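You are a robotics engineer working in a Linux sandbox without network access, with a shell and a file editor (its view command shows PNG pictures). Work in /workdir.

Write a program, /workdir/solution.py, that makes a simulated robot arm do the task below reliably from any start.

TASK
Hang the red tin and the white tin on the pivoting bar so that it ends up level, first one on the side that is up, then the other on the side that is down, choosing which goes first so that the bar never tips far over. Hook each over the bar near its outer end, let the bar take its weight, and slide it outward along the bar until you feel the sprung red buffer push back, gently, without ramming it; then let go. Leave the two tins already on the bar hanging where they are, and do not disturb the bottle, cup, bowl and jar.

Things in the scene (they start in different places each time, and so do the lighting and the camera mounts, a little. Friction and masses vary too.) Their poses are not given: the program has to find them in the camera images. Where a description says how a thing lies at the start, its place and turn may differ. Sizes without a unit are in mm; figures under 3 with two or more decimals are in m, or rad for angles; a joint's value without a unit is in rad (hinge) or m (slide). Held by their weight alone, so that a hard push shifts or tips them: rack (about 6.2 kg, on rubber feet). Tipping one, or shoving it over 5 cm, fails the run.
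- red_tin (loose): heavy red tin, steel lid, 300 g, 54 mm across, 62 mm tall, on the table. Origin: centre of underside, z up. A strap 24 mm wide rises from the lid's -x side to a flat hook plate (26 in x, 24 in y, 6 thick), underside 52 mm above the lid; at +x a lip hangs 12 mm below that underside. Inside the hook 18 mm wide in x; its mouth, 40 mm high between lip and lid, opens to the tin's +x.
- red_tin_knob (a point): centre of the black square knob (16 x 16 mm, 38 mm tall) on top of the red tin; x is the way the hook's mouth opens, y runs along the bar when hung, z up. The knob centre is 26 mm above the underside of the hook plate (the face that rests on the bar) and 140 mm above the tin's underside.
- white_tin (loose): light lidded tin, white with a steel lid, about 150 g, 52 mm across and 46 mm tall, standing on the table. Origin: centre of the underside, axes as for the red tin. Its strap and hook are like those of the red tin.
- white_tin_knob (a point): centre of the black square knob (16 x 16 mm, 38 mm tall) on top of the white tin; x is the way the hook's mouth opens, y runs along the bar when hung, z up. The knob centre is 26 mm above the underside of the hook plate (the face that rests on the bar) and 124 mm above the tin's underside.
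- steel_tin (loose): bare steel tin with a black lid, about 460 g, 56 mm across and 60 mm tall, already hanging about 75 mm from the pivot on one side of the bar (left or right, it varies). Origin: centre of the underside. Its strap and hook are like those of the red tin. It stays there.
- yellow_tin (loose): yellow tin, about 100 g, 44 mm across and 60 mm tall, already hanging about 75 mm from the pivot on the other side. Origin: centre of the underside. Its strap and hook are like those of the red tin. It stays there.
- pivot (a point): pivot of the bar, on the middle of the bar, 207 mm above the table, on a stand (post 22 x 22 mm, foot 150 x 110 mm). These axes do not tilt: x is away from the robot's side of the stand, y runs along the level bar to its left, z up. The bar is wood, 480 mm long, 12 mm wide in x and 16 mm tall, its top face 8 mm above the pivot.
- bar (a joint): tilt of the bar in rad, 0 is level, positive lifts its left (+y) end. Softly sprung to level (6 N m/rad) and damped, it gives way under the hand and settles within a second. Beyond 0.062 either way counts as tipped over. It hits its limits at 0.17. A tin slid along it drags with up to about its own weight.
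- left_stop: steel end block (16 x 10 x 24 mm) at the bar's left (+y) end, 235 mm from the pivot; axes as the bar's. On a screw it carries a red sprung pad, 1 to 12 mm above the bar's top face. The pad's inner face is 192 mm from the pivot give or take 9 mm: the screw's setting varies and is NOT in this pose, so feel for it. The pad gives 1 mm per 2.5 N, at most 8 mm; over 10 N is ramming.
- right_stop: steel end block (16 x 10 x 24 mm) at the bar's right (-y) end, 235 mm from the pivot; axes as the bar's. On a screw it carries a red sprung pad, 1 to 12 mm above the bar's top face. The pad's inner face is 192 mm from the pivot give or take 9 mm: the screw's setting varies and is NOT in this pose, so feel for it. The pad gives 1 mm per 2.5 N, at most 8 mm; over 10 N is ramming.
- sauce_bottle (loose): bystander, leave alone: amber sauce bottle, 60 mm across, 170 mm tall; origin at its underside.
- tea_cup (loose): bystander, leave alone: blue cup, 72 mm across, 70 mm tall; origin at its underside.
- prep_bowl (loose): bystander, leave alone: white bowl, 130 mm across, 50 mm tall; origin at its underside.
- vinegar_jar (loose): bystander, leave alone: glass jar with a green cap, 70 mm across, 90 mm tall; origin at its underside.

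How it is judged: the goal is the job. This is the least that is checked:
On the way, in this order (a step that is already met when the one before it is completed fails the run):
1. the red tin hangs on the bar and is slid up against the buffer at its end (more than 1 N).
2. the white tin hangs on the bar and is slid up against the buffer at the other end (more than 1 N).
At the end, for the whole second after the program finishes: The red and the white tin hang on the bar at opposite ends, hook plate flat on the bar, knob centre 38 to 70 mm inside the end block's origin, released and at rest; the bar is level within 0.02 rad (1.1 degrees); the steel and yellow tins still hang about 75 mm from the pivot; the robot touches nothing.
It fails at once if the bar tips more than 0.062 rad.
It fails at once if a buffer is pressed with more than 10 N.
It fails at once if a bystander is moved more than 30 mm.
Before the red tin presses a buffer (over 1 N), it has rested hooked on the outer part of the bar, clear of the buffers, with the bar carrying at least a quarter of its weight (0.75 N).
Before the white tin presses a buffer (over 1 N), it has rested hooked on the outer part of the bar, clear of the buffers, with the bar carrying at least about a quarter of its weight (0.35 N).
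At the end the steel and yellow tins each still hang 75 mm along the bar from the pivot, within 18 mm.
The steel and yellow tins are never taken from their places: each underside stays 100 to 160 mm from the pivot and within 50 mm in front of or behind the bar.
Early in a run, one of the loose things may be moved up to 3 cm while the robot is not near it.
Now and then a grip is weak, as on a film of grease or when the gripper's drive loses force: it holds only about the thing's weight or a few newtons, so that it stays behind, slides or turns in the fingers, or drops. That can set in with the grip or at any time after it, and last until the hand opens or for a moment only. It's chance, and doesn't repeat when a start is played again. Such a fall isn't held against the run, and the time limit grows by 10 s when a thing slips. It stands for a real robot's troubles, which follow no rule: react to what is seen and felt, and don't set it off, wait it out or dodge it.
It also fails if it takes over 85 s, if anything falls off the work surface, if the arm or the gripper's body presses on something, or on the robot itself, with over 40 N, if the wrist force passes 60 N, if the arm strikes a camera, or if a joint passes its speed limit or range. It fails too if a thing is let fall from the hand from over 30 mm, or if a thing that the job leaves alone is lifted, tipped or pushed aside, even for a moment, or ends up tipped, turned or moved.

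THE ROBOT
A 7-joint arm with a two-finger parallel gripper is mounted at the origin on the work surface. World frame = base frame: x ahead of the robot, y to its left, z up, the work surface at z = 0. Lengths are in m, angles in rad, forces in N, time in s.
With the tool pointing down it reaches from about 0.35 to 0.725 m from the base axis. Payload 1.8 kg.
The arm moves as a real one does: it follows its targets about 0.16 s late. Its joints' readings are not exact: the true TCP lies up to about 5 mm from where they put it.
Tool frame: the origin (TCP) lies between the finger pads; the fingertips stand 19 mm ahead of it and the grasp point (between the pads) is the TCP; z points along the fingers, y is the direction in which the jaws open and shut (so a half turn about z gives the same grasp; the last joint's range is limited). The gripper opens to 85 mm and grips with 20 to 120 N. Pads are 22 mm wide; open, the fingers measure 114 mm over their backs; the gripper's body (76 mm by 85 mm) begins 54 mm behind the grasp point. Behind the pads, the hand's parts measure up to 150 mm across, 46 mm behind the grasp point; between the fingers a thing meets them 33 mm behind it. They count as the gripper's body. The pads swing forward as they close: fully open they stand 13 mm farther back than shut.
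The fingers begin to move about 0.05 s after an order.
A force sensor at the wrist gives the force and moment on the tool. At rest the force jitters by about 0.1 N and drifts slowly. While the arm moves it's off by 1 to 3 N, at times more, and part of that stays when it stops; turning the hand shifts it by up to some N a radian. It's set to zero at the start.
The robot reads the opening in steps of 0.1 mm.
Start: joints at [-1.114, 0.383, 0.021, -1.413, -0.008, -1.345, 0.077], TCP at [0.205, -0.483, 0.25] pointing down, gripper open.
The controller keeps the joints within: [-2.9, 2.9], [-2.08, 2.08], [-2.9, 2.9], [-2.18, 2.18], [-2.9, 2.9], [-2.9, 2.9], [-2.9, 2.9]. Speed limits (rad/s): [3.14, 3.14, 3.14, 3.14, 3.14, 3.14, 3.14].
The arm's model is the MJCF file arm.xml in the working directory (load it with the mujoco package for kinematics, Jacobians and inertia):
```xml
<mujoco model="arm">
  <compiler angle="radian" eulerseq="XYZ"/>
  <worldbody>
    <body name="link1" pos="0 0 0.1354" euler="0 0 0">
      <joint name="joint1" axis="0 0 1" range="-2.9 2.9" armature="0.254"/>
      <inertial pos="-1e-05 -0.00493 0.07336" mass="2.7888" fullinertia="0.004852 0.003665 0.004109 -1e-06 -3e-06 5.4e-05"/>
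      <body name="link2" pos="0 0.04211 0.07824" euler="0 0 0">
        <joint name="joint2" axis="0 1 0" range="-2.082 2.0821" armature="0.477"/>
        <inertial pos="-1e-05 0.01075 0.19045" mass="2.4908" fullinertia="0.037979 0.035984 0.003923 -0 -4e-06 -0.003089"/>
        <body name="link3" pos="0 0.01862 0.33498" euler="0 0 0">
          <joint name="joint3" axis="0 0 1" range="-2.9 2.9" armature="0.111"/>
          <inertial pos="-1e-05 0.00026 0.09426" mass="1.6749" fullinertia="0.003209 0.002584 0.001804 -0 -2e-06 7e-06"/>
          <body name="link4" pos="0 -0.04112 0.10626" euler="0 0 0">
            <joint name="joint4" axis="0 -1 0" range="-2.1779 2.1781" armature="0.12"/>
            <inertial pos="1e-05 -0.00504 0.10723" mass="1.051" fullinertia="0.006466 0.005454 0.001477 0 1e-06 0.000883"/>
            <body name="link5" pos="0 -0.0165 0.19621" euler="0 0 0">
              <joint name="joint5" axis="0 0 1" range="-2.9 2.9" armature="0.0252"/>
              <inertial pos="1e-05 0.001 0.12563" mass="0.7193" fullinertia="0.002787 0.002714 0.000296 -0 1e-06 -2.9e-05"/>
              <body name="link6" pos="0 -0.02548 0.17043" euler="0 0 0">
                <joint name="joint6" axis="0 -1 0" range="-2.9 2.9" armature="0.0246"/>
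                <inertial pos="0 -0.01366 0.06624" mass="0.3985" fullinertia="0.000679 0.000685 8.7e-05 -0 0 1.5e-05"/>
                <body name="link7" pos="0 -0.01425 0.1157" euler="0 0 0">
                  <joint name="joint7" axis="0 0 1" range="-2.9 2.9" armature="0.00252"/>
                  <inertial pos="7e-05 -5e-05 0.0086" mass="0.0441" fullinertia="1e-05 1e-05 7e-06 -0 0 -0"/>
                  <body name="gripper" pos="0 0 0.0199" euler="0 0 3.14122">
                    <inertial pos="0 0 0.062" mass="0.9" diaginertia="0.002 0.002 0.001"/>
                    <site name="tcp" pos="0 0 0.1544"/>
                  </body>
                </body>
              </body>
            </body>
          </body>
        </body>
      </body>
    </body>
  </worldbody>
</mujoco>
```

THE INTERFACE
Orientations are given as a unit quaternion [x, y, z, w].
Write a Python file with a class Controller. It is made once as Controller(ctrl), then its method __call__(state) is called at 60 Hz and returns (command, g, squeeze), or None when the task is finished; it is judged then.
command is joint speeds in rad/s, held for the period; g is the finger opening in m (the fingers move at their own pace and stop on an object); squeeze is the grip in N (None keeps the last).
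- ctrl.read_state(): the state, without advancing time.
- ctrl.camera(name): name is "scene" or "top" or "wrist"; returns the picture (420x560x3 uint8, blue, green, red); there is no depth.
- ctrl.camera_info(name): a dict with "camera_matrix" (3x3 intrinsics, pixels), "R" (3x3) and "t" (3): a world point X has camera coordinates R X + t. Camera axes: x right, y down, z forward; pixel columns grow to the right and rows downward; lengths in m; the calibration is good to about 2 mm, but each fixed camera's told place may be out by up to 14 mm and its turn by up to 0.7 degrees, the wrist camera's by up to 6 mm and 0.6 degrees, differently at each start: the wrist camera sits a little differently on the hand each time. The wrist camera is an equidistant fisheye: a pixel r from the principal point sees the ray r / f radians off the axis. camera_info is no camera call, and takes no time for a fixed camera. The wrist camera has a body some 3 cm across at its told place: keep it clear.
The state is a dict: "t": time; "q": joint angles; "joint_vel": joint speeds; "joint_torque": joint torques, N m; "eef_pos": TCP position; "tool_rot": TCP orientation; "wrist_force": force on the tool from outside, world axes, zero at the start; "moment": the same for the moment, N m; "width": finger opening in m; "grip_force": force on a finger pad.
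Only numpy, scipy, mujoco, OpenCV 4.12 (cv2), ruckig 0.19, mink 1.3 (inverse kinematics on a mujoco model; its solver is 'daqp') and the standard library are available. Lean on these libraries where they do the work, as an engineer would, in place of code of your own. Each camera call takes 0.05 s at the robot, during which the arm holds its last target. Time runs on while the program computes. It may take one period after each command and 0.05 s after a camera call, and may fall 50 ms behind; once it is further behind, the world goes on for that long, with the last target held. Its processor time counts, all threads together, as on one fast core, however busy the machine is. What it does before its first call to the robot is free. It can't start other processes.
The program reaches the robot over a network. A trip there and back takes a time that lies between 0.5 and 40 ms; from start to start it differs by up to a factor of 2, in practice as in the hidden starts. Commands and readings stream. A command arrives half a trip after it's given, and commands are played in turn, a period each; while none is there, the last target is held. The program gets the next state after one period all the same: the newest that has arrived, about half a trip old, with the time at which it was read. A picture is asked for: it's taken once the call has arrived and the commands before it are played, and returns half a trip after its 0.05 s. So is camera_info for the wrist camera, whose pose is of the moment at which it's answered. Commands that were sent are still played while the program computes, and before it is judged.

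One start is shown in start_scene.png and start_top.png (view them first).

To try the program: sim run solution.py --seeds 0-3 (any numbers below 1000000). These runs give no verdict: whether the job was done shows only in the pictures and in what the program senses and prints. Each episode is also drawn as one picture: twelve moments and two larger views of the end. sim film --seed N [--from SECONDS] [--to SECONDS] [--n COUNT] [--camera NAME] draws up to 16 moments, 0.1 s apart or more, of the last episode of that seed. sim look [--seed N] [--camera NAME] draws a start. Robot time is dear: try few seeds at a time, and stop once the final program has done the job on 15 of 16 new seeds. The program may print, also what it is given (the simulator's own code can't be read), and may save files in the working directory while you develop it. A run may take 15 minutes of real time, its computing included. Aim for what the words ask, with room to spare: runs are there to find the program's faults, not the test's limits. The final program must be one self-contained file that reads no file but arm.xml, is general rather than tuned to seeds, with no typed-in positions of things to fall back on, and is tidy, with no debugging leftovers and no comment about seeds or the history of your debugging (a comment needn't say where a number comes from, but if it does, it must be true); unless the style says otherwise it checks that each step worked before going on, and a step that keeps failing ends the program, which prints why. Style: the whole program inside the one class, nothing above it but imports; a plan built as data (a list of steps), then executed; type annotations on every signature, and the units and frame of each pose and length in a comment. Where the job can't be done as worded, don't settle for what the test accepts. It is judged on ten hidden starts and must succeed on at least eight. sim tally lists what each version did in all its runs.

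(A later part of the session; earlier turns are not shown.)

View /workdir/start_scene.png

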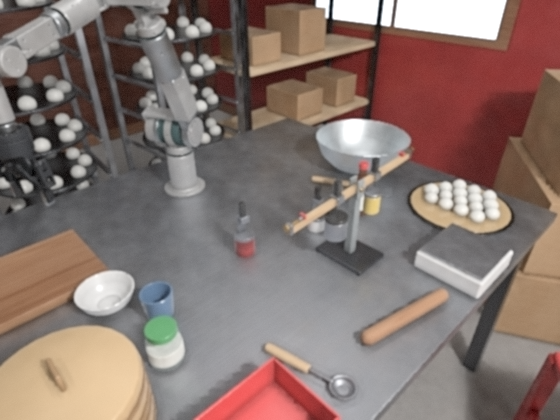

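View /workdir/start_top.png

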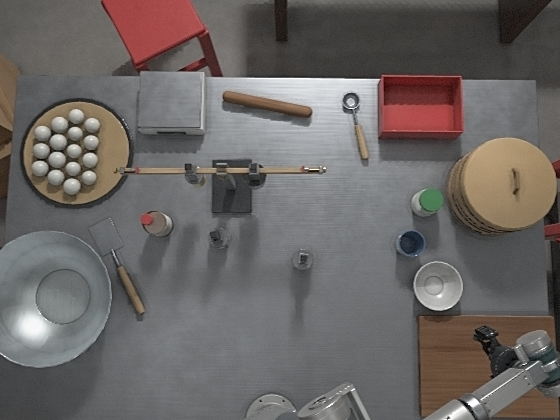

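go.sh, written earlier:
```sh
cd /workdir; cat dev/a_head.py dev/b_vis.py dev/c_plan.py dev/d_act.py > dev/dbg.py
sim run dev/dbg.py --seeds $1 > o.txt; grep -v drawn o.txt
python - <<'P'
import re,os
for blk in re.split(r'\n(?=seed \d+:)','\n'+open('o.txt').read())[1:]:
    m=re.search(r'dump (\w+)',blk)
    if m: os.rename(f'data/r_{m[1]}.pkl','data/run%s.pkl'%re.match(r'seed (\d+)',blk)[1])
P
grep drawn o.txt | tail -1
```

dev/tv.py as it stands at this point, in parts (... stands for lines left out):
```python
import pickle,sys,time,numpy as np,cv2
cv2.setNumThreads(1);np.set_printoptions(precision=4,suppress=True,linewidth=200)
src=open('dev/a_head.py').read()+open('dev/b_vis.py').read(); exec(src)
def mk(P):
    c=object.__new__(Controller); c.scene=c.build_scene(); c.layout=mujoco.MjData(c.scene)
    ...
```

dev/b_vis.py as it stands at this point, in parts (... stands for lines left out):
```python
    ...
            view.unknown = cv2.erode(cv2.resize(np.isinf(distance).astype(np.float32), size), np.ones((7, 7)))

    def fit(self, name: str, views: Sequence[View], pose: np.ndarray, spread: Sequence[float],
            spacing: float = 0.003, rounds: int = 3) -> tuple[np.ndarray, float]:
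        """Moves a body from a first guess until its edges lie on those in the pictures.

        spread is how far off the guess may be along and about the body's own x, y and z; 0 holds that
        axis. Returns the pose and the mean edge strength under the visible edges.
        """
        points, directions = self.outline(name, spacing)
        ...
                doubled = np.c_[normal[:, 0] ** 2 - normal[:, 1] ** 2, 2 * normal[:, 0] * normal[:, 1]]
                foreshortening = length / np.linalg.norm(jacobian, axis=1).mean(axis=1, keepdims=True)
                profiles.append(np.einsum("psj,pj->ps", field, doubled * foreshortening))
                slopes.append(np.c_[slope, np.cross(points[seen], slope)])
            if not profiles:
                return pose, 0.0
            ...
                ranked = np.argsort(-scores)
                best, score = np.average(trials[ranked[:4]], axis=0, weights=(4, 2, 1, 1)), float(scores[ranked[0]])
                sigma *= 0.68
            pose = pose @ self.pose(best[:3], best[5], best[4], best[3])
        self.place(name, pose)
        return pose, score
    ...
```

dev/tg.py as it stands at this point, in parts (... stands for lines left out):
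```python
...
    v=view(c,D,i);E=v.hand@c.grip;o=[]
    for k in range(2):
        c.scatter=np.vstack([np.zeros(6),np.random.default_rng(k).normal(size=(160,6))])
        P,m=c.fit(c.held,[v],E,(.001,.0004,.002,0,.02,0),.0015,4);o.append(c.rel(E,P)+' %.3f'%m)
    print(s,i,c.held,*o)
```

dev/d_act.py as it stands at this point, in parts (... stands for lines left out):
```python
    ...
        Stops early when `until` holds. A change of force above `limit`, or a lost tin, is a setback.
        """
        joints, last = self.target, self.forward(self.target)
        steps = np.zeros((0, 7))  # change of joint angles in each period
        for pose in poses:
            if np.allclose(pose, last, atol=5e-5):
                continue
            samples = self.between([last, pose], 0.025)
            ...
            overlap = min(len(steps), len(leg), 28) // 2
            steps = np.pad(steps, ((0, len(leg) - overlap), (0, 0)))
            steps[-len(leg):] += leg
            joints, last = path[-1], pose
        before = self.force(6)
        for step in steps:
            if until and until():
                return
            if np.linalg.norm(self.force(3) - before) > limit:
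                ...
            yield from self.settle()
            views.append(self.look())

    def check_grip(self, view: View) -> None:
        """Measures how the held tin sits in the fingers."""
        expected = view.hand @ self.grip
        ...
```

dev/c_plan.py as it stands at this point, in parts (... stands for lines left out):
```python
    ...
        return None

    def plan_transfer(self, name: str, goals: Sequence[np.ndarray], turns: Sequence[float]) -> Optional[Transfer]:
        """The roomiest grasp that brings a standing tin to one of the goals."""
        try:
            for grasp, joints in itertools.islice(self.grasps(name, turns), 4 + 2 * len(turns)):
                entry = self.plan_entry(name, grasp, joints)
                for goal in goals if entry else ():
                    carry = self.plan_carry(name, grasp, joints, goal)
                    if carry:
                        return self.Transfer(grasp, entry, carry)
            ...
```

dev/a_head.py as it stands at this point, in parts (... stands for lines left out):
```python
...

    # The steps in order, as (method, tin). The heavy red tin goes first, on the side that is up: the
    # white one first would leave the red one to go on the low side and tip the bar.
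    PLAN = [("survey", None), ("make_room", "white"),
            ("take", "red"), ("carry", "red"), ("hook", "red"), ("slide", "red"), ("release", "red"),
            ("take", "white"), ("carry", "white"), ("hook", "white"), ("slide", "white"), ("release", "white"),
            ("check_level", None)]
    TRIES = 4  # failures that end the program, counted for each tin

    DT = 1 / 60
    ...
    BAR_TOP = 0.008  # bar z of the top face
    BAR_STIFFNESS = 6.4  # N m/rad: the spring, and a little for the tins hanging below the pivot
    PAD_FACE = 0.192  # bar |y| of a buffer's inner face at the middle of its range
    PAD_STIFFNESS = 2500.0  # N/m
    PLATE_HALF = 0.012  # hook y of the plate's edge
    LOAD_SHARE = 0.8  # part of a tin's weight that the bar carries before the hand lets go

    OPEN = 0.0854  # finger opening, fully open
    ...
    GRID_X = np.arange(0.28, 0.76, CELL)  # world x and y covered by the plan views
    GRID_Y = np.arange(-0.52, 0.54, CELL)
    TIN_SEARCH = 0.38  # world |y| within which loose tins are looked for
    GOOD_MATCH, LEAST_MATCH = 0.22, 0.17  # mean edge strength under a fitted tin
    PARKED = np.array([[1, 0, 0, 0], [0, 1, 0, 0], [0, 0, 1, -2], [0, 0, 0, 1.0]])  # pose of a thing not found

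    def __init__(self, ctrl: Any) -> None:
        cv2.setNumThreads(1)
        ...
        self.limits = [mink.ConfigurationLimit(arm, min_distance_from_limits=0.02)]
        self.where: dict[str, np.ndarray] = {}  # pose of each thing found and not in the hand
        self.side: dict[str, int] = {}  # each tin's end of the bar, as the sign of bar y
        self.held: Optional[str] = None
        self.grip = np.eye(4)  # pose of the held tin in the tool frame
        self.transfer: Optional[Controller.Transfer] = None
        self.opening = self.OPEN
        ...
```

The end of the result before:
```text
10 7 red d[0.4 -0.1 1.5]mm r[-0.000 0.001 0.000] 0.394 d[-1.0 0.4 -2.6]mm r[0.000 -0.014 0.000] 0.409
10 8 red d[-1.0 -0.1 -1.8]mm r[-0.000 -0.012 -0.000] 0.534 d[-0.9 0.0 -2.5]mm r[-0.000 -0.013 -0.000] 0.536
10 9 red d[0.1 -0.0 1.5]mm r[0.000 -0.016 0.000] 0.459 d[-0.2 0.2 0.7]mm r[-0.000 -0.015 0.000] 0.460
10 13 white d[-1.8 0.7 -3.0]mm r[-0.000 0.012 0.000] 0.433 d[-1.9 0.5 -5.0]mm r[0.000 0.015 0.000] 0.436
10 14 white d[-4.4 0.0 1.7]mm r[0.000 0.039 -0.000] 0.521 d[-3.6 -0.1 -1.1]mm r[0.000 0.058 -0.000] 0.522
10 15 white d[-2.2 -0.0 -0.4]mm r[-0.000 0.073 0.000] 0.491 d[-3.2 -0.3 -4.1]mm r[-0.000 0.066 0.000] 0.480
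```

```bash
cd /workdir; python - <<'E'
def rep(a,b):
    global s
    assert s.count(a)==1,a
    s=s.replace(a,b)
s=open('dev/b_vis.py').read()
rep("spacing: float = 0.003, rounds: int = 3) ->","spacing: float = 0.003, rounds: int = 3, centre: Sequence[float] = (0, 0, 0)) ->")
rep('''        spread is how far off the guess may be along and about the body's own x, y and z; 0 holds that
        axis. Returns''','''        spread is how far off the guess may be along and about the body's own x, y and z (0 holds that
        axis), turning about `centre` in the body's frame. Returns''')
rep("np.cross(points[seen], slope)","np.cross(points[seen] - centre, slope)")
rep("pose = pose @ self.pose(best[:3], best[5], best[4], best[3])","pose = pose @ self.pose(best[:3] + centre, best[5], best[4], best[3]) @ self.pose(np.negative(centre))")
open('dev/b_vis.py','w').write(s)
E
sed -i 's/(.001,.0004,.002,0,.02,0),.0015,4)/(.0002,.0003,.003,0,.03,0),.0015,4,(0,0,.032))/' dev/tg.py; python dev/tg.py 10
```

```text
10 7 red d[0.2 0.0 2.3]mm r[-0.000 -0.002 0.000] 0.400 d[-0.2 0.2 0.0]mm r[-0.000 -0.006 0.000] 0.403
10 8 red d[-0.4 0.2 -1.4]mm r[-0.000 -0.001 0.000] 0.535 d[-0.3 0.0 -2.7]mm r[0.000 0.005 -0.000] 0.529
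10 9 red d[0.1 0.1 2.2]mm r[-0.000 -0.012 0.000] 0.457 d[-0.0 0.0 1.6]mm r[-0.000 -0.013 0.000] 0.466
10 13 white d[-1.0 0.1 -1.9]mm r[0.000 0.019 0.000] 0.401 d[-1.0 0.3 -1.3]mm r[0.000 0.020 -0.000] 0.409
10 14 white d[-2.8 0.1 -2.2]mm r[0.000 0.074 -0.000] 0.522 d[-2.8 0.1 -2.3]mm r[0.000 0.079 -0.000] 0.515
10 15 white d[-2.8 -0.0 -2.9]mm r[-0.000 0.069 0.000] 0.487 d[-2.4 0.1 -1.6]mm r[-0.000 0.070 0.000] 0.497
```

```bash
cd /workdir; python - <<'E'
def rep(a,b):
    global s
    assert s.count(a)==1,a
    s=s.replace(a,b)
s=open('dev/d_act.py').read()
rep('''        steps = np.zeros((0, 7))  # change of joint angles in each period
''','''        steps = np.zeros((0, 7))  # change of joint angles in each period
        corners = {}  # tool pose by the period in which it is passed
''')
rep('''            joints, last = path[-1], pose
        before = self.force(6)
        for step in steps:
''','''            joints, last, corners[len(steps) - 1] = path[-1], pose, pose
        before = self.force(6)
        for period, step in enumerate(steps):
            if self.held and period in corners:
                self.trail.append(corners[period] @ self.grip)
''')
rep('''    def tick(''','''    def glide(self, goal: np.ndarray, speed: float, until: Callable[[], bool]) -> Iterator[np.ndarray]:
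        """Creeps toward a tool pose until a condition holds, giving way across the bar if the hook rubs it."""
        across, given = self.where["bar"][:3, 0], 0.0
        for pose in self.between([self.forward(self.target), goal], speed * self.DT):
            change = self.force(5) - self.free
            if until():
                return
            if np.linalg.norm(change) > 9.0:
                raise self.Setback("the hook jammed on the bar")
            rub = change @ across
            given += 0.002 * self.DT * (rub - np.clip(rub, -0.8, 0.8))
            joints = self.inverse([self.shifted(pose, given * across)], self.target)
            if joints is None:
                raise self.Setback("a pose is out of the arm's reach")
            yield from self.tick(joints[0])

    def tick(''')
a=s.index("    def check_grip(")
s=s[:a]+'''    def slipped(self, view: View) -> bool:
        """Whether the held tin has slid or turned in the fingers; if so, the grip is corrected."""
        expected = view.hand @ self.grip
        pinch = (0, 0, self.GRASP_HEIGHT - 0.006)  # hook frame: the middle of what the pads cover
        pose, match = self.fit(self.held, [view], expected, (0.0002, 0.0003, 0.003, 0, 0.03, 0), 0.0015, 4, pinch)
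        if match < 0.36:
            pose, match = max([(pose, match)] + [
                self.fit(self.held, [view], expected @ self.pose((0, 0, pinch[2] - drop), pitch=turn) @ self.pose((0, 0, -pinch[2])),
                         (0.001, 0.0003, 0.003, 0, 0.04, 0), 0.003, 3, pinch)
                for drop in (0, 0.009, 0.018) for turn in (-0.15, 0, 0.15)], key=lambda result: result[1] - 0.03 * (result[0] is not pose))
        self.log("grip", self.rel(expected, pose), match, self.state["grip_force"], self.state["width"])  #D
        if match < self.GOOD_MATCH:
            raise self.Setback("the tin is askew in the fingers")
        change = np.linalg.inv(expected) @ pose
        if abs(change[0, 3]) < 0.0014 and change[2, 3] > -0.005 and abs(change[0, 2]) < 0.035:
            return False
        self.grip = self.grip @ change
        return True

    def refit_bar(self, view: View) -> None:
        """Corrects the bar's line on the level from a close picture."""
        bar, match = self.fit("bar", [view], self.where["bar"], (0.0015, 0, 0, 0, 0, 0.005), 0.002, 2)
        here = self.pose((0, self.along_bar(view.hand), 0)); self.log("bar", self.rel(self.where["bar"] @ here, bar @ here), match)  #D
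        if match < self.BAR_MATCH:
            raise self.Setback("the bar is not where it was seen")
        self.move_bar(bar)

    def move_bar(self, bar: np.ndarray) -> None:
        """Notes a new pose of the bar, and moves what is on it along."""
        change = bar @ np.linalg.inv(self.where["bar"])
        for name in ("bar", "buffer-1", "buffer1", *self.hung):
            self.where[name] = change @ self.where[name]
        self.restore_scene()

    def find_on_bar(self, name: str, views: Sequence[View], place: float) -> bool:
        """Finds a tin that has been left hanging near a bar y."""
        bar = self.loaded_bar(place, self.TINS[name].weight)
        expected = bar @ self.pose((0, place, self.BAR_TOP))
        self.place("bar", bar)
        pose, match = self.fit(name, views, expected, (0.002, 0.003, 0.001, 0, 0.01, 0.03), 0.002)
        self.log("on bar", self.rel(expected, pose), match)  #D
        found = match > self.LEAST_MATCH and abs((pose - expected)[:3, 3] @ bar[:3, 0]) < 0.007
        if found:
            self.where[name] = pose
        self.place(name, self.PARKED)
        self.restore_scene()
        return found

    def grasp(self, name: str) -> Iterator[np.ndarray]:
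        """Closes in on a knob, correcting from two closer looks, and grips it."""
        transfer, planned = self.transfer, self.where[name]
        self.log("plan", name, "lean", np.arctan2(transfer.grasp[2, 0], -transfer.grasp[2, 2]), "turn", self.heading(transfer.grasp), [p[:3, 3].round(3).tolist() for p in transfer.entry + transfer.carry[1:]])  #D
        self.opening = self.AJAR
        views, pose = [], planned
        for stop, spread in zip(transfer.entry, (0.002, 0.0012)):
            yield from self.move([self.shifted(stop, (pose - planned)[:3, 3])])
            yield from self.settle()
            views.append(self.look())
            pose, match = self.fit(name, views, pose, (spread, spread, 0.001, 0, 0, 0.06), 0.002)
            self.log("look", self.rel(self.where[name], pose), match, pose[2, 3])  #D
            if match < self.LEAST_MATCH:
                raise self.Setback("the tin is not where it was seen")
            self.where[name] = pose
        yield from self.move([self.aim(pose @ transfer.grasp)], 0.15, 10.0)
        yield from self.settle()
        seen = np.linalg.inv(self.hand()) @ pose
        self.log("at grasp", self.rel(pose @ transfer.grasp, self.hand()), self.force(6))  #D
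        self.free = self.force(6)
        yield from self.set_opening(0.0)
        self.log("closed", self.state["width"], self.state["grip_force"], self.force(6))  #D
        if not 0.012 < self.state["width"] < 0.025:
            raise self.Setback("the fingers missed the knob")
        self.grip = np.linalg.inv(transfer.grasp)
        self.grip[[0, 2], 3] = seen[[0, 2], 3]  # the jaws centre the knob and square it up
        self.held, self.trail = name, [self.hand() @ self.grip]
        del self.where[name]

    def lift(self) -> Iterator[np.ndarray]:
        """Raises the held tin a little and checks that the grip is sound."""
        yield from self.move([self.shifted(self.forward(self.target), (0, 0, self.LIFT))], 0.1)
        yield from self.settle()
        self.log("lifted", self.force(6) - self.free)  #D
        squarely_held = self.state["width"] < 0.017  # across the knob's corners it swings, and is only set aside
        if self.state["grip_force"] < 0.6 * self.SQUEEZE or (squarely_held and self.slipped(self.look())):
            raise self.Setback("the grip is weak")

    def put_down(self) -> Iterator[np.ndarray]:
        """Stands the held tin on the table straight below, and lets go."""
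        tin = self.forward(self.target) @ self.grip
        standing = self.pose((*tin[:2, 3], self.trail[0][2, 3]), self.heading(tin))
        yield from self.move([standing @ np.linalg.inv(self.grip)], 0.08)
        yield from self.settle()
        self.where[self.held], self.held = standing, None
        yield from self.set_opening(self.AJAR)

    def set_aside(self, name: str) -> Iterator[np.ndarray]:
        """Moves a standing tin to open table and finds it there."""
        self.transfer = self.plan_transfer(name, self.table_goals(name), self.ANY_TURN)
        if self.transfer is None:
            raise self.Setback("there is no room to grasp the tin")
        self.log("aside", name, self.transfer.carry[-1][:3, 3])  #D
        yield from self.grasp(name)
        yield from self.lift()
        yield from self.carry(name)
        yield from self.put_down()
        yield from self.move([self.raised(self.forward(self.target))])
        yield from self.settle()
        self.restore_scene()
        self.where[name], match = self.fit(name, [self.look()], self.where[name], (0.003, 0.003, 0, 0, 0, 0.25), 0.002, 4)
        self.log("stands", self.where[name][:3, 3], self.heading(self.where[name]), match)  #D
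        if match < self.LEAST_MATCH:
            raise self.Setback("the tin does not stand where it was put")

    # ------------------------------------------------------------------ steps

    def survey(self, _: str) -> Iterator[np.ndarray]:
        """Looks over the table and finds the tins; the first time, also the rack and the bystanders."""
        views: list[Controller.View] = []
        yield from self.view_from(self.SURVEY[:1], views)
        if not self.side:
            yield from self.wait(0.15)
            self.target = np.array(self.state["q"])  # the servo's first target need not equal the first reading
        yield from self.view_from(self.SURVEY[1:], views)
        if not self.side:
            self.calibrate(views)
            match = self.find_rack(views)
            self.log("mount", (self.mount - self.mount0)[:3, 3] * 1e3, "bar", self.where["bar"][:3, 3], self.heading(self.where["bar"]), self.where["bar"][2, 1], match, [round(self.along_bar(self.where[f"buffer{k}"]), 4) for k in (-1, 1)])  #D
            if match < self.BAR_MATCH or abs(self.where["bar"][2, 1]) < 0.015:
                raise self.Setback("the bar, or its high side, was not found")
            up = int(np.sign(self.where["bar"][2, 1]))
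            self.side = {"red": up, "white": -up}
        self.find_bystanders(views)
        for name in self.TINS:
            if name in self.hooked and not self.find_on_bar(name, views, self.hooked[name]):
                del self.hooked[name]
            if name not in (*self.hung, *self.hooked) and not self.find_tin(name, views):
                raise self.Setback(f"the {name} tin was not found standing on the table")
            self.log("rel", (np.linalg.inv(self.where["stand"]) @ self.where[name])[:2, 3])  #D

    def make_room(self, name: str) -> Iterator[np.ndarray]:
        """Sets the other loose tin aside if it stands where this one is to hang."""
        for other in self.TINS:
            if other not in (name, *self.hung) and name not in self.hooked and self.in_the_way(other, name):
                yield from self.set_aside(other)

    def take(self, name: str) -> Iterator[np.ndarray]:
        """Takes a tin in a grasp that can hang it, first setting it aside if there is none where it stands."""
        if name in self.hooked:
            self.transfer = self.plan_transfer(name, [], (0,))
        else:
            self.transfer = self.plan_transfer(name, self.hooking_goals(name), (0,))
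            if self.transfer is None:
                yield from self.set_aside(name)
                self.transfer = self.plan_transfer(name, self.hooking_goals(name), (0,))
        if self.transfer is None:
            raise self.Setback("no grasp of the tin reaches the bar")
        yield from self.grasp(name)
        if name not in self.hooked:
            yield from self.lift()

    def carry(self, _: str) -> Iterator[np.ndarray]:
        """Brings the held tin along the planned route."""
        yield from self.move([pose @ np.linalg.inv(self.grip) for pose in self.transfer.carry[1:]], 0.4)
        yield from self.settle()

    def hook(self, name: str) -> Iterator[np.ndarray]:
        """Passes the hook's mouth over the bar and lowers the tin until its lip is behind the bar."""
        if name in self.hooked:
            return
        place = self.along_bar(self.transfer.carry[-1])

        def tool(ahead: float, above: float) -> np.ndarray:
            return self.aim(self.over_bar(place, ahead, above) @ np.linalg.inv(self.grip))

        view = self.look()
        self.slipped(view)
        self.refit_bar(view)
        self.where[f"buffer{self.side[name]}"] = self.find_buffer([view], self.side[name])
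        self.log("buffer", self.along_bar(self.where[f"buffer{self.side[name]}"]))  #D
        self.hooked[name] = place
        yield from self.move([tool(-0.03, self.MOUTH_HEIGHT), tool(0, self.MOUTH_HEIGHT)], 0.08, 5.0)
        yield from self.settle()
        view = self.look()
        self.slipped(view)
        self.refit_bar(view)
        self.free = self.force(8)
        yield from self.move([tool(0, 0.016), tool(0, 0.005)], 0.04, 4.0)
        yield from self.settle()
        self.log("engaged", self.force(6) - self.free, self.rel(self.over_bar(place, 0, 0), self.hand() @ self.grip))  #D
        if self.force(6)[2] - self.free[2] > 1.3:
            raise self.Setback("the hook's lip landed on the bar")
        yield from self.load_bar(name)

    def load_bar(self, name: str) -> Iterator[np.ndarray]:
        """Lowers the hooked tin until the bar, giving way, is felt to carry most of its weight."""
        place, load = self.hooked[name], self.LOAD_SHARE * self.TINS[name].weight
        resting = self.loaded_bar(place, load) @ self.pose((0, place, self.BAR_TOP))
        goal = self.aim(resting @ np.linalg.inv(self.grip))
        for _ in range(3):
            yield from self.glide(goal, 0.015, lambda: goal[2, 3] < self.state["eef_pos"][2] - 0.003 and self.force(6)[2] - self.free[2] > load + 0.6)
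            yield from self.settle()
            yield from self.wait(0.1)
            missing = load - (self.force(10)[2] - self.free[2])
            self.log("loaded", self.force(10) - self.free, load)  #D
            if abs(missing) < 0.5:
                self.trail.clear()
                return
            sink = np.clip(0.8 * missing * place ** 2 / self.BAR_STIFFNESS, -0.004, 0.004)
            goal = self.shifted(self.forward(self.target), (0, 0, -sink))
        raise self.Setback("the bar did not take the tin's weight")

    def slide(self, name: str) -> Iterator[np.ndarray]:
        """Slides the hooked tin outward until the buffer pushes back, then eases off."""
        side, weight = self.side[name], self.TINS[name].weight
        outward, expected = side * self.where["bar"][:3, 1], self.contact_place(name)

        def shifted_along(distance: float) -> np.ndarray:
            """The tool's target moved outward along the bar, which sinks as the load moves out."""
            here, there = (self.loaded_bar(y, self.LOAD_SHARE * weight) @ self.pose((0, y, self.BAR_TOP))
                           for y in (self.hooked[name], self.hooked[name] + side * distance))
            return there @ np.linalg.inv(here) @ self.forward(self.target)

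        def push(periods: int) -> float:
            return float((self.free - self.force(periods)) @ outward)

        def to_go() -> float:
            self.hooked[name] = self.along_bar(self.hand() @ self.grip)
            return side * (expected - self.hooked[name])

        drag = 0.5 * weight
        if to_go() > 0.007:
            yield from self.glide(shifted_along(0.06), 0.01, lambda: to_go() < 0.008 or push(5) > weight + 1.5)
            yield from self.glide(shifted_along(0.002), 0.004, lambda: push(5) > weight + 1.5)
            drag = float(np.clip(push(20), 0, weight))
        yield from self.glide(shifted_along(0.03), 0.004, lambda: to_go() < -0.012 or push(6) > drag + self.PRESS)
        yield from self.wait(0.2)
        self.log("pressed", push(6) - drag, "drag", drag, "past", -to_go(), self.force(6) - self.free)  #D
        if push(6) < drag + 0.6 * self.PRESS or abs(to_go()) > 0.011:
            raise self.Setback("the buffer was not felt where it is")
        yield from self.glide(shifted_along(-0.01), 0.008, lambda: push(4) < drag + 1.0)
        yield from self.wait(0.15)
        self.log("eased", push(4), -to_go())  #D

    def release(self, name: str) -> Iterator[np.ndarray]:
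        """Lets go, rises, and checks that the tin hangs at its buffer."""
        place = self.contact_place(name)
        self.held = None
        yield from self.set_opening(self.AJAR)
        yield from self.move([self.raised(self.forward(self.target))], 0.3)
        yield from self.settle()
        if not self.find_on_bar(name, [self.look()], place) or abs(self.along_bar(self.where[name]) - place) > 0.006:
            raise self.Setback("the tin does not hang at its buffer")
        self.move_bar(self.loaded_bar(place, self.TINS[name].weight))
        self.hung.append(name)
        del self.hooked[name]

    def check_level(self, _: str) -> Iterator[np.ndarray]:
        """Looks at the loaded bar from two sides and reports its tilt."""
        views: list[Controller.View] = []
        bar = self.where["bar"]
        yield from self.view_from([((*(bar @ (ahead, 0, 0, 1))[:2], 0.34), 0.3) for ahead in (0.02, -0.11)], views)
        tilt = self.fit("bar", views, bar, (0.002, 0.002, 0.002, 0.01, 0, 0.005))[0][2, 1]
        print(f"Both tins hang at their buffers; the bar is {'' if abs(tilt) < 0.02 else 'NOT '}level ({tilt:+.3f} rad).")

    def recover(self, name: str) -> Iterator[np.ndarray]:
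        """After a setback: leaves a held tin on the bar if that carries it, else back on the table, and rises."""
        held, self.held = self.held, None
        yield from self.settle()
        if held and self.state["width"] > 0.009 and len(self.trail) > 1:
            self.held = held
            self.hooked.pop(name, None)
            way_back = [pose @ np.linalg.inv(self.grip) for pose in self.trail[:0:-1]]
            yield from self.move(way_back, 0.25)
            yield from self.put_down()
        self.held = None
        yield from self.set_opening(self.AJAR)
        hand = self.forward(self.target)
        self.restore_scene()
        self.set_fingers(self.AJAR)
        if self.transfer is None or self.passable(held or name, [hand, self.raised(hand)], self.target):
            yield from self.move([self.raised(hand)], 0.3)
        else:
            yield from self.move(self.transfer.entry[::-1], 0.3)

    def execute(self) -> Iterator[np.ndarray]:
        """Runs the plan. After a setback it recovers, looks again and takes up the steps still to be done."""
        steps, failures = list(self.PLAN), 0
        while steps:
            step, name = steps.pop(0)
            try:
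                yield from getattr(self, step)(name)
            except self.Setback as setback:
                failures += 1
                print(f"{self.state['t']:.1f} s, {step} {name}: {setback}.")
                if failures > self.TRIES:
                    print("Giving up: too many setbacks.")
                    return
                steps = [("recover", name)] + [(step, name) for step, name in self.PLAN if name not in self.hung]
'''
open('dev/d_act.py','w').write(s)
s=open('dev/c_plan.py').read()
rep('''one of the goals."""''','''one of the goals; without goals, any grasp."""''')
rep('''                for goal in goals if entry else ():
''','''                if entry and name in self.hooked:
                    return self.Transfer(grasp, entry, [])
                for goal in goals if entry else ():
''')
rep('''; without goals, any grasp."""''',''', or that takes a hooked one."""''')
open('dev/c_plan.py','w').write(s)
s=open('dev/a_head.py').read()
rep('''("survey", None), ("make_room", "white"),''','''("survey", "table"), ("make_room", "red"),''')
rep('("check_level", None)','("check_level", "bar")')
rep("TRIES = 4  # failures that end the program, counted for each tin","TRIES = 4  # setbacks that are recovered from; one more ends the program")
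rep("    PAD_STIFFNESS = 2500.0  # N/m\n","    PRESS = 2.8  # push on a buffer, over the sliding drag, at which the slide stops\n")
rep("LOAD_SHARE = 0.8 ","LOAD_SHARE = 0.85 ")
rep('''fitted tin
''','''fitted tin
    BAR_MATCH = 0.28  # the least under a fitted bar
''')
rep('''        self.held: Optional[str] = None
''','''        self.hooked: dict[str, float] = {}  # bar y of a tin that is over the bar but not finished
        self.hung: list[str] = []  # finished tins
        self.held: Optional[str] = None
        self.trail: list[np.ndarray] = []  # poses the held tin has passed since it left the table
        self.free = np.zeros(3)  # wrist force, world axes, just before a contact is made
''')
open('dev/a_head.py','w').write(s)
E
time bash dev/go.sh 10,4,11,30
```

```text
seed 10: ran (49.42 s, 1.03 s of it while the program computed)
  peaks (forces smoothed over 0.04 s; joint_speed as a share of its limit): {'wrist_N': 4.39, 'joint_speed': 0.63}
  printed:
    7.8 mount [ 4.9486  4.2263 -3.1637] bar [0.641  0.0338 0.2076] -0.09 0.0378 0.5593 [-0.197, 0.193]
    7.8 red found [0.4688 0.1233 0.1134] -0.3532 0.2959 5
    7.8 votes [50. 13. -3. 17.] -0.3532
    7.8 rel [-0.1795  0.0737]
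    7.8 white found [ 0.4372 -0.0901  0.0949] -0.3833 0.2422 3
    7.8 votes [54. 25.  3. 23.] -0.3833
    7.8 rel [-0.1918 -0.1417]
    7.8 plan red lean 0.2 turn 0.0 [[0.469, 0.123, 0.31], [0.469, 0.123, 0.192], [0.469, 0.123, 0.133], [0.469, 0.123, 0.239], [0.606, 0.199, 0.244], [0.606, 0.199, 0.244]]
    10.6 look d[0.7 -0.6 -1.1]mm r[0.000 0.000 0.045] 0.3166 0.1122
    11.8 look d[-0.3 -0.3 1.0]mm r[0.000 0.000 0.006] 0.3212 0.1132
    12.6 at grasp d[-0.2 0.1 0.1]mm r[0.001 0.001 0.000] [ 0.476  -2.0482 -0.0327]
    12.9 closed 0.0144 79.2761 [ 0.6711 -2.4064  1.4387]
    13.8 lifted [ 0.0727  0.1417 -2.9484]
    13.8 grip d[-0.1 -0.2 4.1]mm r[-0.000 -0.001 -0.000] 0.3906 78.6288 0.0144
    15.9 grip d[-0.5 0.0 -0.9]mm r[0.000 0.007 -0.000] 0.5374 78.6703 0.0144
    15.9 bar d[-0.0 -0.0 0.0]mm r[0.000 0.000 0.001] 0.6388
    15.9 buffer 0.192
    17.1 grip d[-0.1 -0.2 3.3]mm r[-0.000 -0.007 -0.000] 0.4408 78.6024 0.0144
    17.1 bar d[-1.6 -0.0 -0.0]mm r[0.000 0.000 0.006] 0.4871
    18.1 engaged [ 0.1022 -0.0524 -0.0662] d[-0.7 2.1 5.6]mm r[0.000 -0.002 0.003]
    19.5 loaded [-0.0305  0.0987  2.3471] 2.499
    24.0 pressed 3.1143 drag 0.5584 past 0.002 [-1.3655 -3.6519  2.0514]
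    25.4 eased 0.4208 0.0009
    26.9 on bar d[-2.1 1.2 -0.1]mm r[0.000 -0.015 -0.019] 0.3811
    26.9 plan white lean 0.2 turn 0.0 [[0.437, -0.09, 0.31], [0.437, -0.09, 0.174], [0.437, -0.09, 0.115], [0.437, -0.09, 0.239], [0.577, -0.127, 0.245], [0.577, -0.127, 0.245]]
    28.9 look d[-0.5 -0.9 0.0]mm r[0.000 0.000 -0.060] 0.3103 0.095
    30.2 look d[-0.8 -0.1 0.3]mm r[0.000 0.000 0.005] 0.33 0.0953
    31.1 at grasp d[-0.2 -1.3 -0.1]mm r[0.001 0.001 -0.001] [ 0.415  -1.6964  0.1628]
    31.4 closed 0.0145 78.6814 [ 0.4124 -1.6676  1.3838]
    32.3 lifted [ 0.0791 -0.4317 -2.1744]
    32.4 grip d[0.3 0.6 2.2]mm r[-0.000 -0.001 0.000] 0.4305 78.2345 0.0145
    34.6 grip d[0.1 -0.2 3.3]mm r[0.000 -0.006 0.000] 0.5212 78.2384 0.0145
    34.6 bar d[-1.0 0.0 0.0]mm r[0.000 -0.000 -0.005] 0.5948
    34.6 buffer -0.198
    35.8 grip d[0.1 -0.1 3.2]mm r[0.000 -0.009 -0.000] 0.4517 78.242 0.0145
    35.8 bar d[-1.0 -0.0 -0.0]mm r[0.000 0.000 0.001] 0.4616
    36.6 engaged [-0.373  -0.1428  0.0175] d[0.1 -0.1 5.3]mm r[-0.001 -0.001 -0.000]
    37.6 loaded [-0.1083  0.2629  0.3628] 1.2495
    38.2 loaded [-0.4561  0.2332  0.948 ] 1.2495
    42.8 pressed 3.3619 drag 0.4444 past 0.0022 [-0.4899  3.9054  0.8296]
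    43.9 eased 1.1345 0.0011
    45.3 on bar d[1.1 -0.3 -0.2]mm r[-0.000 -0.000 -0.014] 0.4083
    Both tins hang at their buffers; the bar is level (+0.005 rad).
    dump 8f378d
seed 4: stopped at 85.00 s: out of time (85.0 s, 1.34 s of it while the program computed)
  peaks (forces smoothed over 0.04 s; joint_speed as a share of its limit): {'wrist_N': 4.56, 'joint_speed': 0.76}
  printed:
    7.8 mount [-0.6434  0.6291 -3.5534] bar [0.5862 0.1161 0.2068] -0.108 0.0448 0.5022 [-0.195, 0.193]
    7.8 red found [0.438  0.0889 0.1119] 0.2002 0.2247 5
    7.8 votes [70. 30. -0. 32.] 0.2002
    7.8 rel [-0.1444 -0.043 ]
    7.8 white found [ 0.6011 -0.0354  0.0972] 0.3045 0.2762 5
    7.8 votes [106.  56.  15.  62.] 0.3045
    7.8 rel [ 0.0312 -0.149 ]
    7.8 aside white [ 0.44  -0.05   0.118]
    7.8 plan white lean -0.7 turn -0.7854 [[0.653, -0.042, 0.31], [0.653, -0.042, 0.158], [0.638, -0.045, 0.119], [0.648, -0.05, 0.364], [0.511, -0.035, 0.364], [0.44, -0.05, 0.36], [0.44, -0.05, 0.36], [0.44, -0.05, 0.118]]
    10.6 look d[-1.1 0.1 -0.0]mm r[0.000 0.000 0.059] 0.2311 0.0972
    12.1 look d[-0.8 0.4 0.6]mm r[0.000 0.000 -0.025] 0.2662 0.0978
    14.2 at grasp d[0.3 0.5 0.5]mm r[-0.002 0.002 0.001] [ 3.7541 -1.5204 -0.7688]
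    14.5 closed 0.0184 78.0974 [ 3.4768 -2.2785  0.0173]
    15.2 lifted [-0.2654 -0.6451 -1.8435]
    22.7 stands [ 0.4423 -0.0491  0.0981] -1.2924 0.3314
    22.7 plan red lean 0.2 turn 0.0 [[0.438, 0.089, 0.31], [0.438, 0.089, 0.191], [0.438, 0.089, 0.132], [0.438, 0.089, 0.239], [0.554, 0.282, 0.244], [0.554, 0.282, 0.244]]
    24.6 look d[-0.3 -1.0 0.2]mm r[0.000 0.000 -0.010] 0.2386 0.1121
    25.8 look d[-0.4 0.5 -2.0]mm r[0.000 0.000 -0.120] 0.2362 0.1101
    26.6 at grasp d[-0.0 -0.1 0.0]mm r[0.000 0.001 0.000] [ 3.5025 -1.4205  0.2012]
    26.9 closed 0.0147 78.7415 [ 3.2062 -0.6583  2.1049]
    27.8 lifted [ 0.1111 -0.1281 -3.0949]
    27.9 grip d[-0.1 -0.0 -1.0]mm r[-0.000 -0.008 -0.000] 0.3685 78.3191 0.0147
    30.9 grip d[-0.1 -0.0 -0.6]mm r[0.000 -0.009 0.000] 0.4601 78.3751 0.0147
    30.9 bar d[0.9 -0.0 0.0]mm r[-0.000 -0.000 0.002] 0.552
    30.9 buffer 0.193
    32.2 grip d[0.4 0.2 0.3]mm r[-0.000 -0.010 -0.000] 0.4151 78.3704 0.0147
    32.2 bar d[-0.2 -0.0 -0.0]mm r[-0.000 -0.000 -0.001] 0.4817
    33.1 engaged [-1.7674  0.2748  0.6006] d[1.2 -2.3 5.3]mm r[0.001 -0.001 -0.000]
    34.5 loaded [0.6791 0.242  1.5833] 2.499
    35.2 loaded [ 0.7554 -0.0595  2.2865] 2.499
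    39.4 pressed 3.6909 drag 0.0 past 0.0022 [-0.7368 -3.7429  2.3526]
    40.7 eased -0.1118 0.0005
    42.1 on bar d[-1.1 -0.6 0.6]mm r[0.000 0.002 -0.014] 0.3042
    42.1 plan white lean 0.2 turn 0.0 [[0.442, -0.049, 0.31], [0.442, -0.049, 0.177], [0.442, -0.049, 0.118], [0.442, -0.049, 0.239], [0.52, -0.041, 0.243], [0.52, -0.041, 0.243]]
    44.3 look d[0.3 -2.1 -0.5]mm r[0.000 0.000 -0.059] 0.3142 0.0976
    45.6 look d[-0.1 -0.2 -0.6]mm r[0.000 0.000 -0.033] 0.3218 0.097
    46.4 at grasp d[-0.1 -0.2 0.1]mm r[0.002 0.000 -0.001] [-0.4096  1.1158  0.2765]
    46.7 closed 0.0145 78.8951 [-0.4235  1.3678  1.8706]
    47.5 lifted [ 0.0444 -0.1411 -1.6728]
    47.5 grip d[-0.9 0.6 -0.6]mm r[-0.000 0.027 -0.000] 0.4922 78.5423 0.0145
    50.2 grip d[-0.4 -0.2 -1.7]mm r[0.000 0.010 -0.000] 0.5261 78.556 0.0145
    50.2 bar d[-1.3 0.0 0.0]mm r[0.000 0.000 -0.002] 0.5623
    50.2 buffer -0.196
    51.4 grip d[-0.0 -0.2 2.5]mm r[0.000 -0.003 -0.000] 0.3821 78.5646 0.0145
    51.4 bar d[-0.1 0.0 0.0]mm r[0.000 -0.000 0.003] 0.5123
    52.2 engaged [-0.2463 -0.3553  0.314 ] d[0.2 0.1 5.4]mm r[-0.000 -0.001 0.000]
    53.2 loaded [-0.4252 -0.626   1.8115] 1.2495
    53.7 loaded [ 0.0105 -0.3629  2.2161] 1.2495
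    54.5 loaded [-0.5578 -0.3555  0.5446] 1.2495
    54.5 s, hook white: the bar did not take the tin's weight.
    67.9 rel [-0.0022  0.1806]
    67.9 white found [ 0.4406 -0.0499  0.0988] 0.3904 0.2556 5
    67.9 votes [38.  6. 35. 84.] -1.1804
    67.9 rel [-0.1268 -0.1807]
    67.9 plan white lean 0.2 turn 0.0 [[0.441, -0.05, 0.31], [0.441, -0.05, 0.178], [0.441, -0.05, 0.119], [0.441, -0.05, 0.239], [0.518, -0.042, 0.243], [0.518, -0.042, 0.243]]
    70.2 look d[-0.2 -0.3 -1.9]mm r[0.000 0.000 -0.144] 0.3018 0.0969
    71.4 look d[-0.1 -0.1 -0.6]mm r[0.000 0.000 -0.012] 0.3201 0.0963
    72.3 at grasp d[0.3 0.3 0.2]mm r[0.001 0.000 -0.001] [-0.5548  1.2853  0.2   ]
    72.6 closed 0.0145 79.3828 [-0.1137  1.0728  1.3353]
    73.5 lifted [ 0.718  -0.1596 -1.6778]
    73.5 grip d[-1.1 0.7 -0.8]mm r[-0.000 0.028 -0.000] 0.4964 78.9133 0.0145
    76.3 grip d[-0.4 -0.0 -1.0]mm r[0.000 0.011 -0.000] 0.534 78.8985 0.0145
    76.3 bar d[0.2 0.0 0.0]mm r[0.000 0.000 -0.002] 0.5567
    76.3 buffer -0.196
    77.4 grip d[0.0 -0.2 3.4]mm r[-0.000 -0.003 -0.000] 0.4076 78.8985 0.0145
    77.4 bar d[-0.2 0.0 0.0]mm r[0.000 0.000 0.002] 0.5044
    78.2 engaged [ 0.3208 -0.1109  0.0932] d[0.2 0.0 5.4]mm r[-0.000 -0.001 0.000]
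    79.3 loaded [0.5854 0.0032 1.5067] 1.2495
    83.6 pressed 3.5576 drag 0.1571 past 0.002 [0.8864 3.683  1.0141]
    84.8 eased 0.2359 0.0002
seed 11: ran (85.48 s, 3.29 s of it while the program computed)
  peaks (forces smoothed over 0.04 s; joint_speed as a share of its limit): {'wrist_N': 4.88, 'joint_speed': 0.61}
  printed:
    7.9 mount [ 4.7279 -1.369  -2.4226] bar [ 0.5007 -0.0796  0.2075] -0.1258 -0.0445 0.4808 [-0.193, 0.198]
    7.9 red found [0.5575 0.0919 0.1125] 0.1229 0.2945 5
    7.9 votes [ 79.  41. -30.  20.] 0.1229
    7.9 rel [0.0348 0.1773]
    7.9 white found [ 0.389  -0.1821  0.1   ] 0.3884 0.2892 5
    7.9 votes [60. 10. -7. 37.] 0.3884
    7.9 rel [-0.098  -0.1157]
    7.9 plan red lean -0.5 turn -0.0 [[0.584, 0.089, 0.31], [0.584, 0.089, 0.173], [0.582, 0.089, 0.133], [0.594, 0.09, 0.359], [0.454, 0.108, 0.359], [0.4, -0.23, 0.36], [0.431, -0.234, 0.36], [0.431, -0.234, 0.245]]
    11.9 look d[-0.5 0.1 1.6]mm r[0.000 0.000 0.006] 0.3329 0.1141
    13.2 look d[0.9 0.6 0.9]mm r[0.000 0.000 0.026] 0.3325 0.115
    14.3 at grasp d[-0.1 0.2 0.5]mm r[-0.000 0.001 0.001] [ 4.2033  1.5922 -0.9265]
    14.7 closed 0.0142 79.941 [ 4.3006  1.7987 -0.3181]
    15.6 lifted [-0.2766 -0.1513 -3.1438]
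    15.6 grip d[-0.3 -0.7 -0.7]mm r[0.000 0.002 -0.000] 0.358 79.4864 0.0142
    20.4 grip d[-0.7 -0.6 -2.0]mm r[0.000 0.011 -0.000] 0.3793 79.4628 0.0142
    20.4 bar d[0.2 0.0 0.0]mm r[-0.000 -0.000 -0.005] 0.5163
    20.4 buffer -0.193
    21.7 grip d[-0.8 -0.6 -0.6]mm r[0.000 0.012 0.000] 0.4292 79.4735 0.0142
    21.7 bar d[0.3 -0.0 0.0]mm r[-0.000 -0.000 0.000] 0.5223
    22.6 engaged [ 0.4323 -0.0033  0.0834] d[0.4 0.8 5.0]mm r[-0.000 -0.001 0.001]
    24.1 loaded [0.8897 0.1418 2.4971] 2.499
    28.3 pressed 3.2081 drag 0.1573 past 0.0021 [-0.4777  3.593   2.953 ]
    29.4 eased 0.3305 0.0009
    30.9 on bar d[-0.4 -1.4 -1.5]mm r[0.000 0.006 -0.002] 0.3993
    30.9 plan white lean 0.2 turn 0.0 [[0.389, -0.182, 0.31], [0.389, -0.182, 0.179], [0.389, -0.182, 0.12], [0.389, -0.182, 0.239], [0.389, -0.182, 0.239], [0.444, 0.096, 0.244], [0.474, 0.092, 0.244], [0.474, 0.092, 0.244]]
    32.6 look d[2.8 -1.5 1.3]mm r[0.000 0.000 0.003] 0.3171 0.1013
    33.9 look d[0.7 1.0 0.6]mm r[0.000 0.000 -0.010] 0.2528 0.1018
    34.6 at grasp d[0.0 0.0 0.0]mm r[-0.001 0.000 -0.001] [1.3206 1.2233 0.4287]
    35.0 closed 0.0142 79.8657 [1.6129 1.2972 2.1594]
    35.8 lifted [ 0.0054  0.1213 -1.3908]
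    35.9 grip d[-3.7 0.3 -8.0]mm r[0.000 -0.012 -0.000] 0.3305 79.4178 0.0142
    35.9 s, take white: the grip is weak.
    46.0 rel [-0.     -0.1825]
    46.0 white found [ 0.3866 -0.1817  0.1003] 0.4528 0.2853 5
    46.0 votes [45. 13. -3. 27.] 0.4528
    46.0 rel [-0.1004 -0.1156]
    46.0 plan white lean 0.2 turn 0.0 [[0.386, -0.182, 0.31], [0.386, -0.182, 0.179], [0.387, -0.182, 0.12], [0.387, -0.182, 0.239], [0.387, -0.182, 0.239], [0.444, 0.096, 0.244], [0.474, 0.092, 0.244], [0.474, 0.092, 0.244]]
    47.7 look d[3.7 -1.4 1.6]mm r[0.000 0.000 -0.044] 0.3091 0.1018
    49.0 look d[0.7 1.2 0.2]mm r[0.000 0.000 -0.134] 0.2493 0.102
    49.8 at grasp d[-0.2 -0.1 0.0]mm r[-0.001 0.001 0.001] [0.8827 1.0379 0.7371]
    50.1 closed 0.0144 78.6891 [0.9834 1.4132 2.8304]
    50.9 lifted [-0.004  -0.1838 -1.7675]
    51.0 grip d[-3.1 0.1 -0.8]mm r[0.000 0.043 0.000] 0.3568 78.2595 0.0144
    51.0 s, take white: the grip is weak.
    61.1 rel [-0.     -0.1825]
    61.1 white found [ 0.3942 -0.1796  0.0999] 0.4045 0.293 5
    61.1 votes [44.  9. -7. 25.] 0.4045
    61.1 rel [-0.0931 -0.1126]
    61.1 plan white lean 0.3 turn 0.0 [[0.394, -0.18, 0.31], [0.394, -0.18, 0.179], [0.394, -0.18, 0.12], [0.394, -0.18, 0.239], [0.394, -0.18, 0.239], [0.445, 0.096, 0.244], [0.474, 0.092, 0.244], [0.474, 0.092, 0.244]]
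    62.7 look d[1.8 -1.1 0.9]mm r[0.000 0.000 0.051] 0.2779 0.1008
    64.0 look d[0.1 0.7 0.4]mm r[0.000 0.000 0.001] 0.2617 0.1013
    64.8 at grasp d[-0.6 0.2 0.0]mm r[-0.002 -0.001 0.001] [0.4314 1.2541 0.8213]
    65.2 closed 0.0142 80.1519 [0.1049 1.4413 2.1875]
    66.0 lifted [ 0.5226 -0.3324 -1.6591]
    66.0 grip d[-0.2 -1.0 -1.2]mm r[-0.000 0.000 -0.000] 0.3378 79.6446 0.0142
    69.7 grip d[-0.9 -0.0 -1.2]mm r[-0.000 0.032 0.000] 0.5687 79.6492 0.0142
    69.7 bar d[-1.9 -0.0 -0.0]mm r[-0.000 -0.000 0.002] 0.5934
    69.7 buffer 0.2
    70.9 grip d[-0.3 -0.4 -3.0]mm r[0.000 0.009 -0.000] 0.3819 79.6512 0.0142
    70.9 bar d[-0.8 0.0 0.0]mm r[-0.000 0.000 -0.001] 0.4994
    71.7 engaged [-0.0331 -0.2335  0.3247] d[-0.1 0.6 5.4]mm r[0.000 -0.001 0.001]
    72.8 loaded [ 0.1974 -0.0945  2.4233] 1.2495
    73.5 loaded [ 0.1658 -0.2161  1.6934] 1.2495
    78.4 pressed 3.7226 drag 0.2312 past 0.003 [-1.2984 -3.8545  0.8445]
    79.8 eased 0.9929 0.0016
    81.1 on bar d[-2.0 -0.1 0.8]mm r[0.000 -0.008 0.035] 0.3201
    Both tins hang at their buffers; the bar is level (-0.016 rad).
    dump fcc187
seed 30: ran (62.99 s, 1.4 s of it while the program computed)
  peaks (forces smoothed over 0.04 s; joint_speed as a share of its limit): {'wrist_N': 5.4, 'joint_speed': 0.63}
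  printed:
    7.8 mount [ 3.7858  0.1899 -0.6025] bar [ 0.5606 -0.0115  0.208 ] 0.0333 -0.0356 0.4854 [-0.195, 0.186]
    7.8 red found [ 0.5925 -0.1504  0.1117] 0.2642 0.3454 5
    7.8 votes [81. 18.  6. 53.] 0.2642
    7.8 rel [ 0.0272 -0.1399]
    7.8 white found [0.4025 0.194  0.0991] 0.1083 0.2621 5
    7.8 votes [48. 25. -1. 13.] 0.1083
    7.8 rel [-0.1511  0.2107]
    7.8 aside red [ 0.44  -0.15   0.134]
    7.8 plan red lean -0.5 turn -0.3927 [[0.674, -0.148, 0.31], [0.674, -0.148, 0.172], [0.627, -0.151, 0.133], [0.638, -0.152, 0.363], [0.505, -0.157, 0.363], [0.44, -0.15, 0.36], [0.44, -0.15, 0.36], [0.44, -0.15, 0.134]]
    10.7 look d[-2.1 -2.6 1.4]mm r[0.000 0.000 0.011] 0.3752 0.113
    12.1 look d[1.8 -1.0 3.3]mm r[0.000 0.000 0.069] 0.3567 0.1163
    13.6 at grasp d[0.2 -0.9 0.7]mm r[-0.001 0.001 -0.001] [-0.3146 -1.7703  0.7748]
    13.9 closed 0.016 78.0557 [-0.1312 -1.4938  1.8255]
    14.6 lifted [ 0.1635  0.1745 -2.5723]
    14.7 grip d[-1.2 0.0 -4.9]mm r[0.000 0.030 -0.000] 0.2902 78.1781 0.016
    21.8 stands [ 0.4412 -0.1491  0.1168] -1.1245 0.3575
    21.8 plan red lean 0.2 turn 0.0 [[0.441, -0.149, 0.31], [0.441, -0.149, 0.196], [0.441, -0.149, 0.137], [0.441, -0.149, 0.239], [0.516, -0.177, 0.244], [0.516, -0.177, 0.244]]
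    23.3 look d[-1.9 2.8 -0.8]mm r[0.000 0.000 0.027] 0.2696 0.116
    24.5 look d[-0.3 -0.6 -2.0]mm r[0.000 0.000 -0.025] 0.2658 0.114
    25.3 at grasp d[-0.0 -0.0 0.0]mm r[0.001 0.001 -0.001] [-0.1285  0.1561 -0.62  ]
    25.6 closed 0.0144 78.991 [-0.5612  0.1284  1.1848]
    26.5 lifted [-0.0126  0.0288 -2.6835]
    26.6 grip d[-0.5 0.5 -1.1]mm r[-0.000 -0.000 0.000] 0.3261 78.2617 0.0144
    29.2 grip d[-0.4 0.1 -0.3]mm r[0.000 0.005 -0.000] 0.3981 78.3025 0.0144
    29.2 bar d[-1.4 0.0 0.0]mm r[-0.000 -0.000 -0.004] 0.467
    29.2 buffer -0.197
    30.6 grip d[-0.2 0.3 -1.1]mm r[0.000 -0.001 -0.000] 0.3673 78.2572 0.0144
    30.6 bar d[-0.0 0.0 0.0]mm r[0.000 0.000 0.001] 0.3778
    31.5 engaged [ 0.2629 -0.0508 -0.1207] d[0.1 0.0 5.3]mm r[-0.001 -0.001 -0.000]
    32.9 loaded [3.0710e-01 2.0000e-03 2.5651e+00] 2.499
    37.6 pressed 3.5899 drag 0.4235 past 0.0029 [-0.8906  4.0809  2.5284]
    38.7 eased 0.7364 0.0015
    40.1 on bar d[-0.6 -1.0 1.1]mm r[-0.000 -0.012 -0.043] 0.3541
    40.1 plan white lean 0.2 turn 0.0 [[0.402, 0.194, 0.31], [0.402, 0.194, 0.178], [0.403, 0.194, 0.119], [0.403, 0.194, 0.239], [0.505, 0.141, 0.246], [0.505, 0.141, 0.246]]
    42.2 look d[-1.0 -0.1 0.3]mm r[0.000 0.000 -0.023] 0.2662 0.0993
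    43.3 look d[-1.2 -0.4 -2.4]mm r[0.000 0.000 0.013] 0.2445 0.0969
    44.2 at grasp d[0.1 0.1 -0.0]mm r[0.000 0.001 -0.001] [-0.7796 -1.8383 -0.6437]
    44.5 closed 0.0144 79.353 [-0.9247 -1.7116  0.6886]
    45.3 lifted [-0.0908 -0.1599 -1.1862]
    45.4 grip d[0.2 0.9 -0.6]mm r[-0.000 -0.000 0.000] 0.3182 78.8536 0.0144
    47.7 grip d[-0.0 0.1 -1.4]mm r[-0.000 -0.002 0.000] 0.3585 78.8719 0.0144
    47.7 bar d[-0.9 -0.0 -0.0]mm r[0.000 -0.000 0.004] 0.5702
    47.7 buffer 0.185
    49.0 grip d[0.3 0.2 -1.0]mm r[0.000 -0.008 -0.000] 0.3843 78.8681 0.0144
    49.0 bar d[0.7 -0.0 0.0]mm r[-0.000 -0.000 0.003] 0.4092
    49.9 engaged [ 0.0309 -0.4133  0.2419] d[0.1 0.3 5.3]mm r[0.000 -0.001 0.001]
    50.9 loaded [ 0.1438 -0.0184  0.9525] 1.2495
    55.9 pressed 4.4257 drag 0.3336 past 0.0037 [-0.5236 -4.7993  0.2362]
    57.3 eased 1.9006 0.0024
    58.7 on bar d[-0.1 1.4 -0.9]mm r[-0.000 -0.009 -0.054] 0.3234
    Both tins hang at their buffers; the bar is level (+0.013 rad).
    dump e16eb7
4 run
seed 30 drawn, picture: /workdir/pics/film_21_30.png

real	3m19.607s
user	0m0.088s
sys	0m0.026s
```

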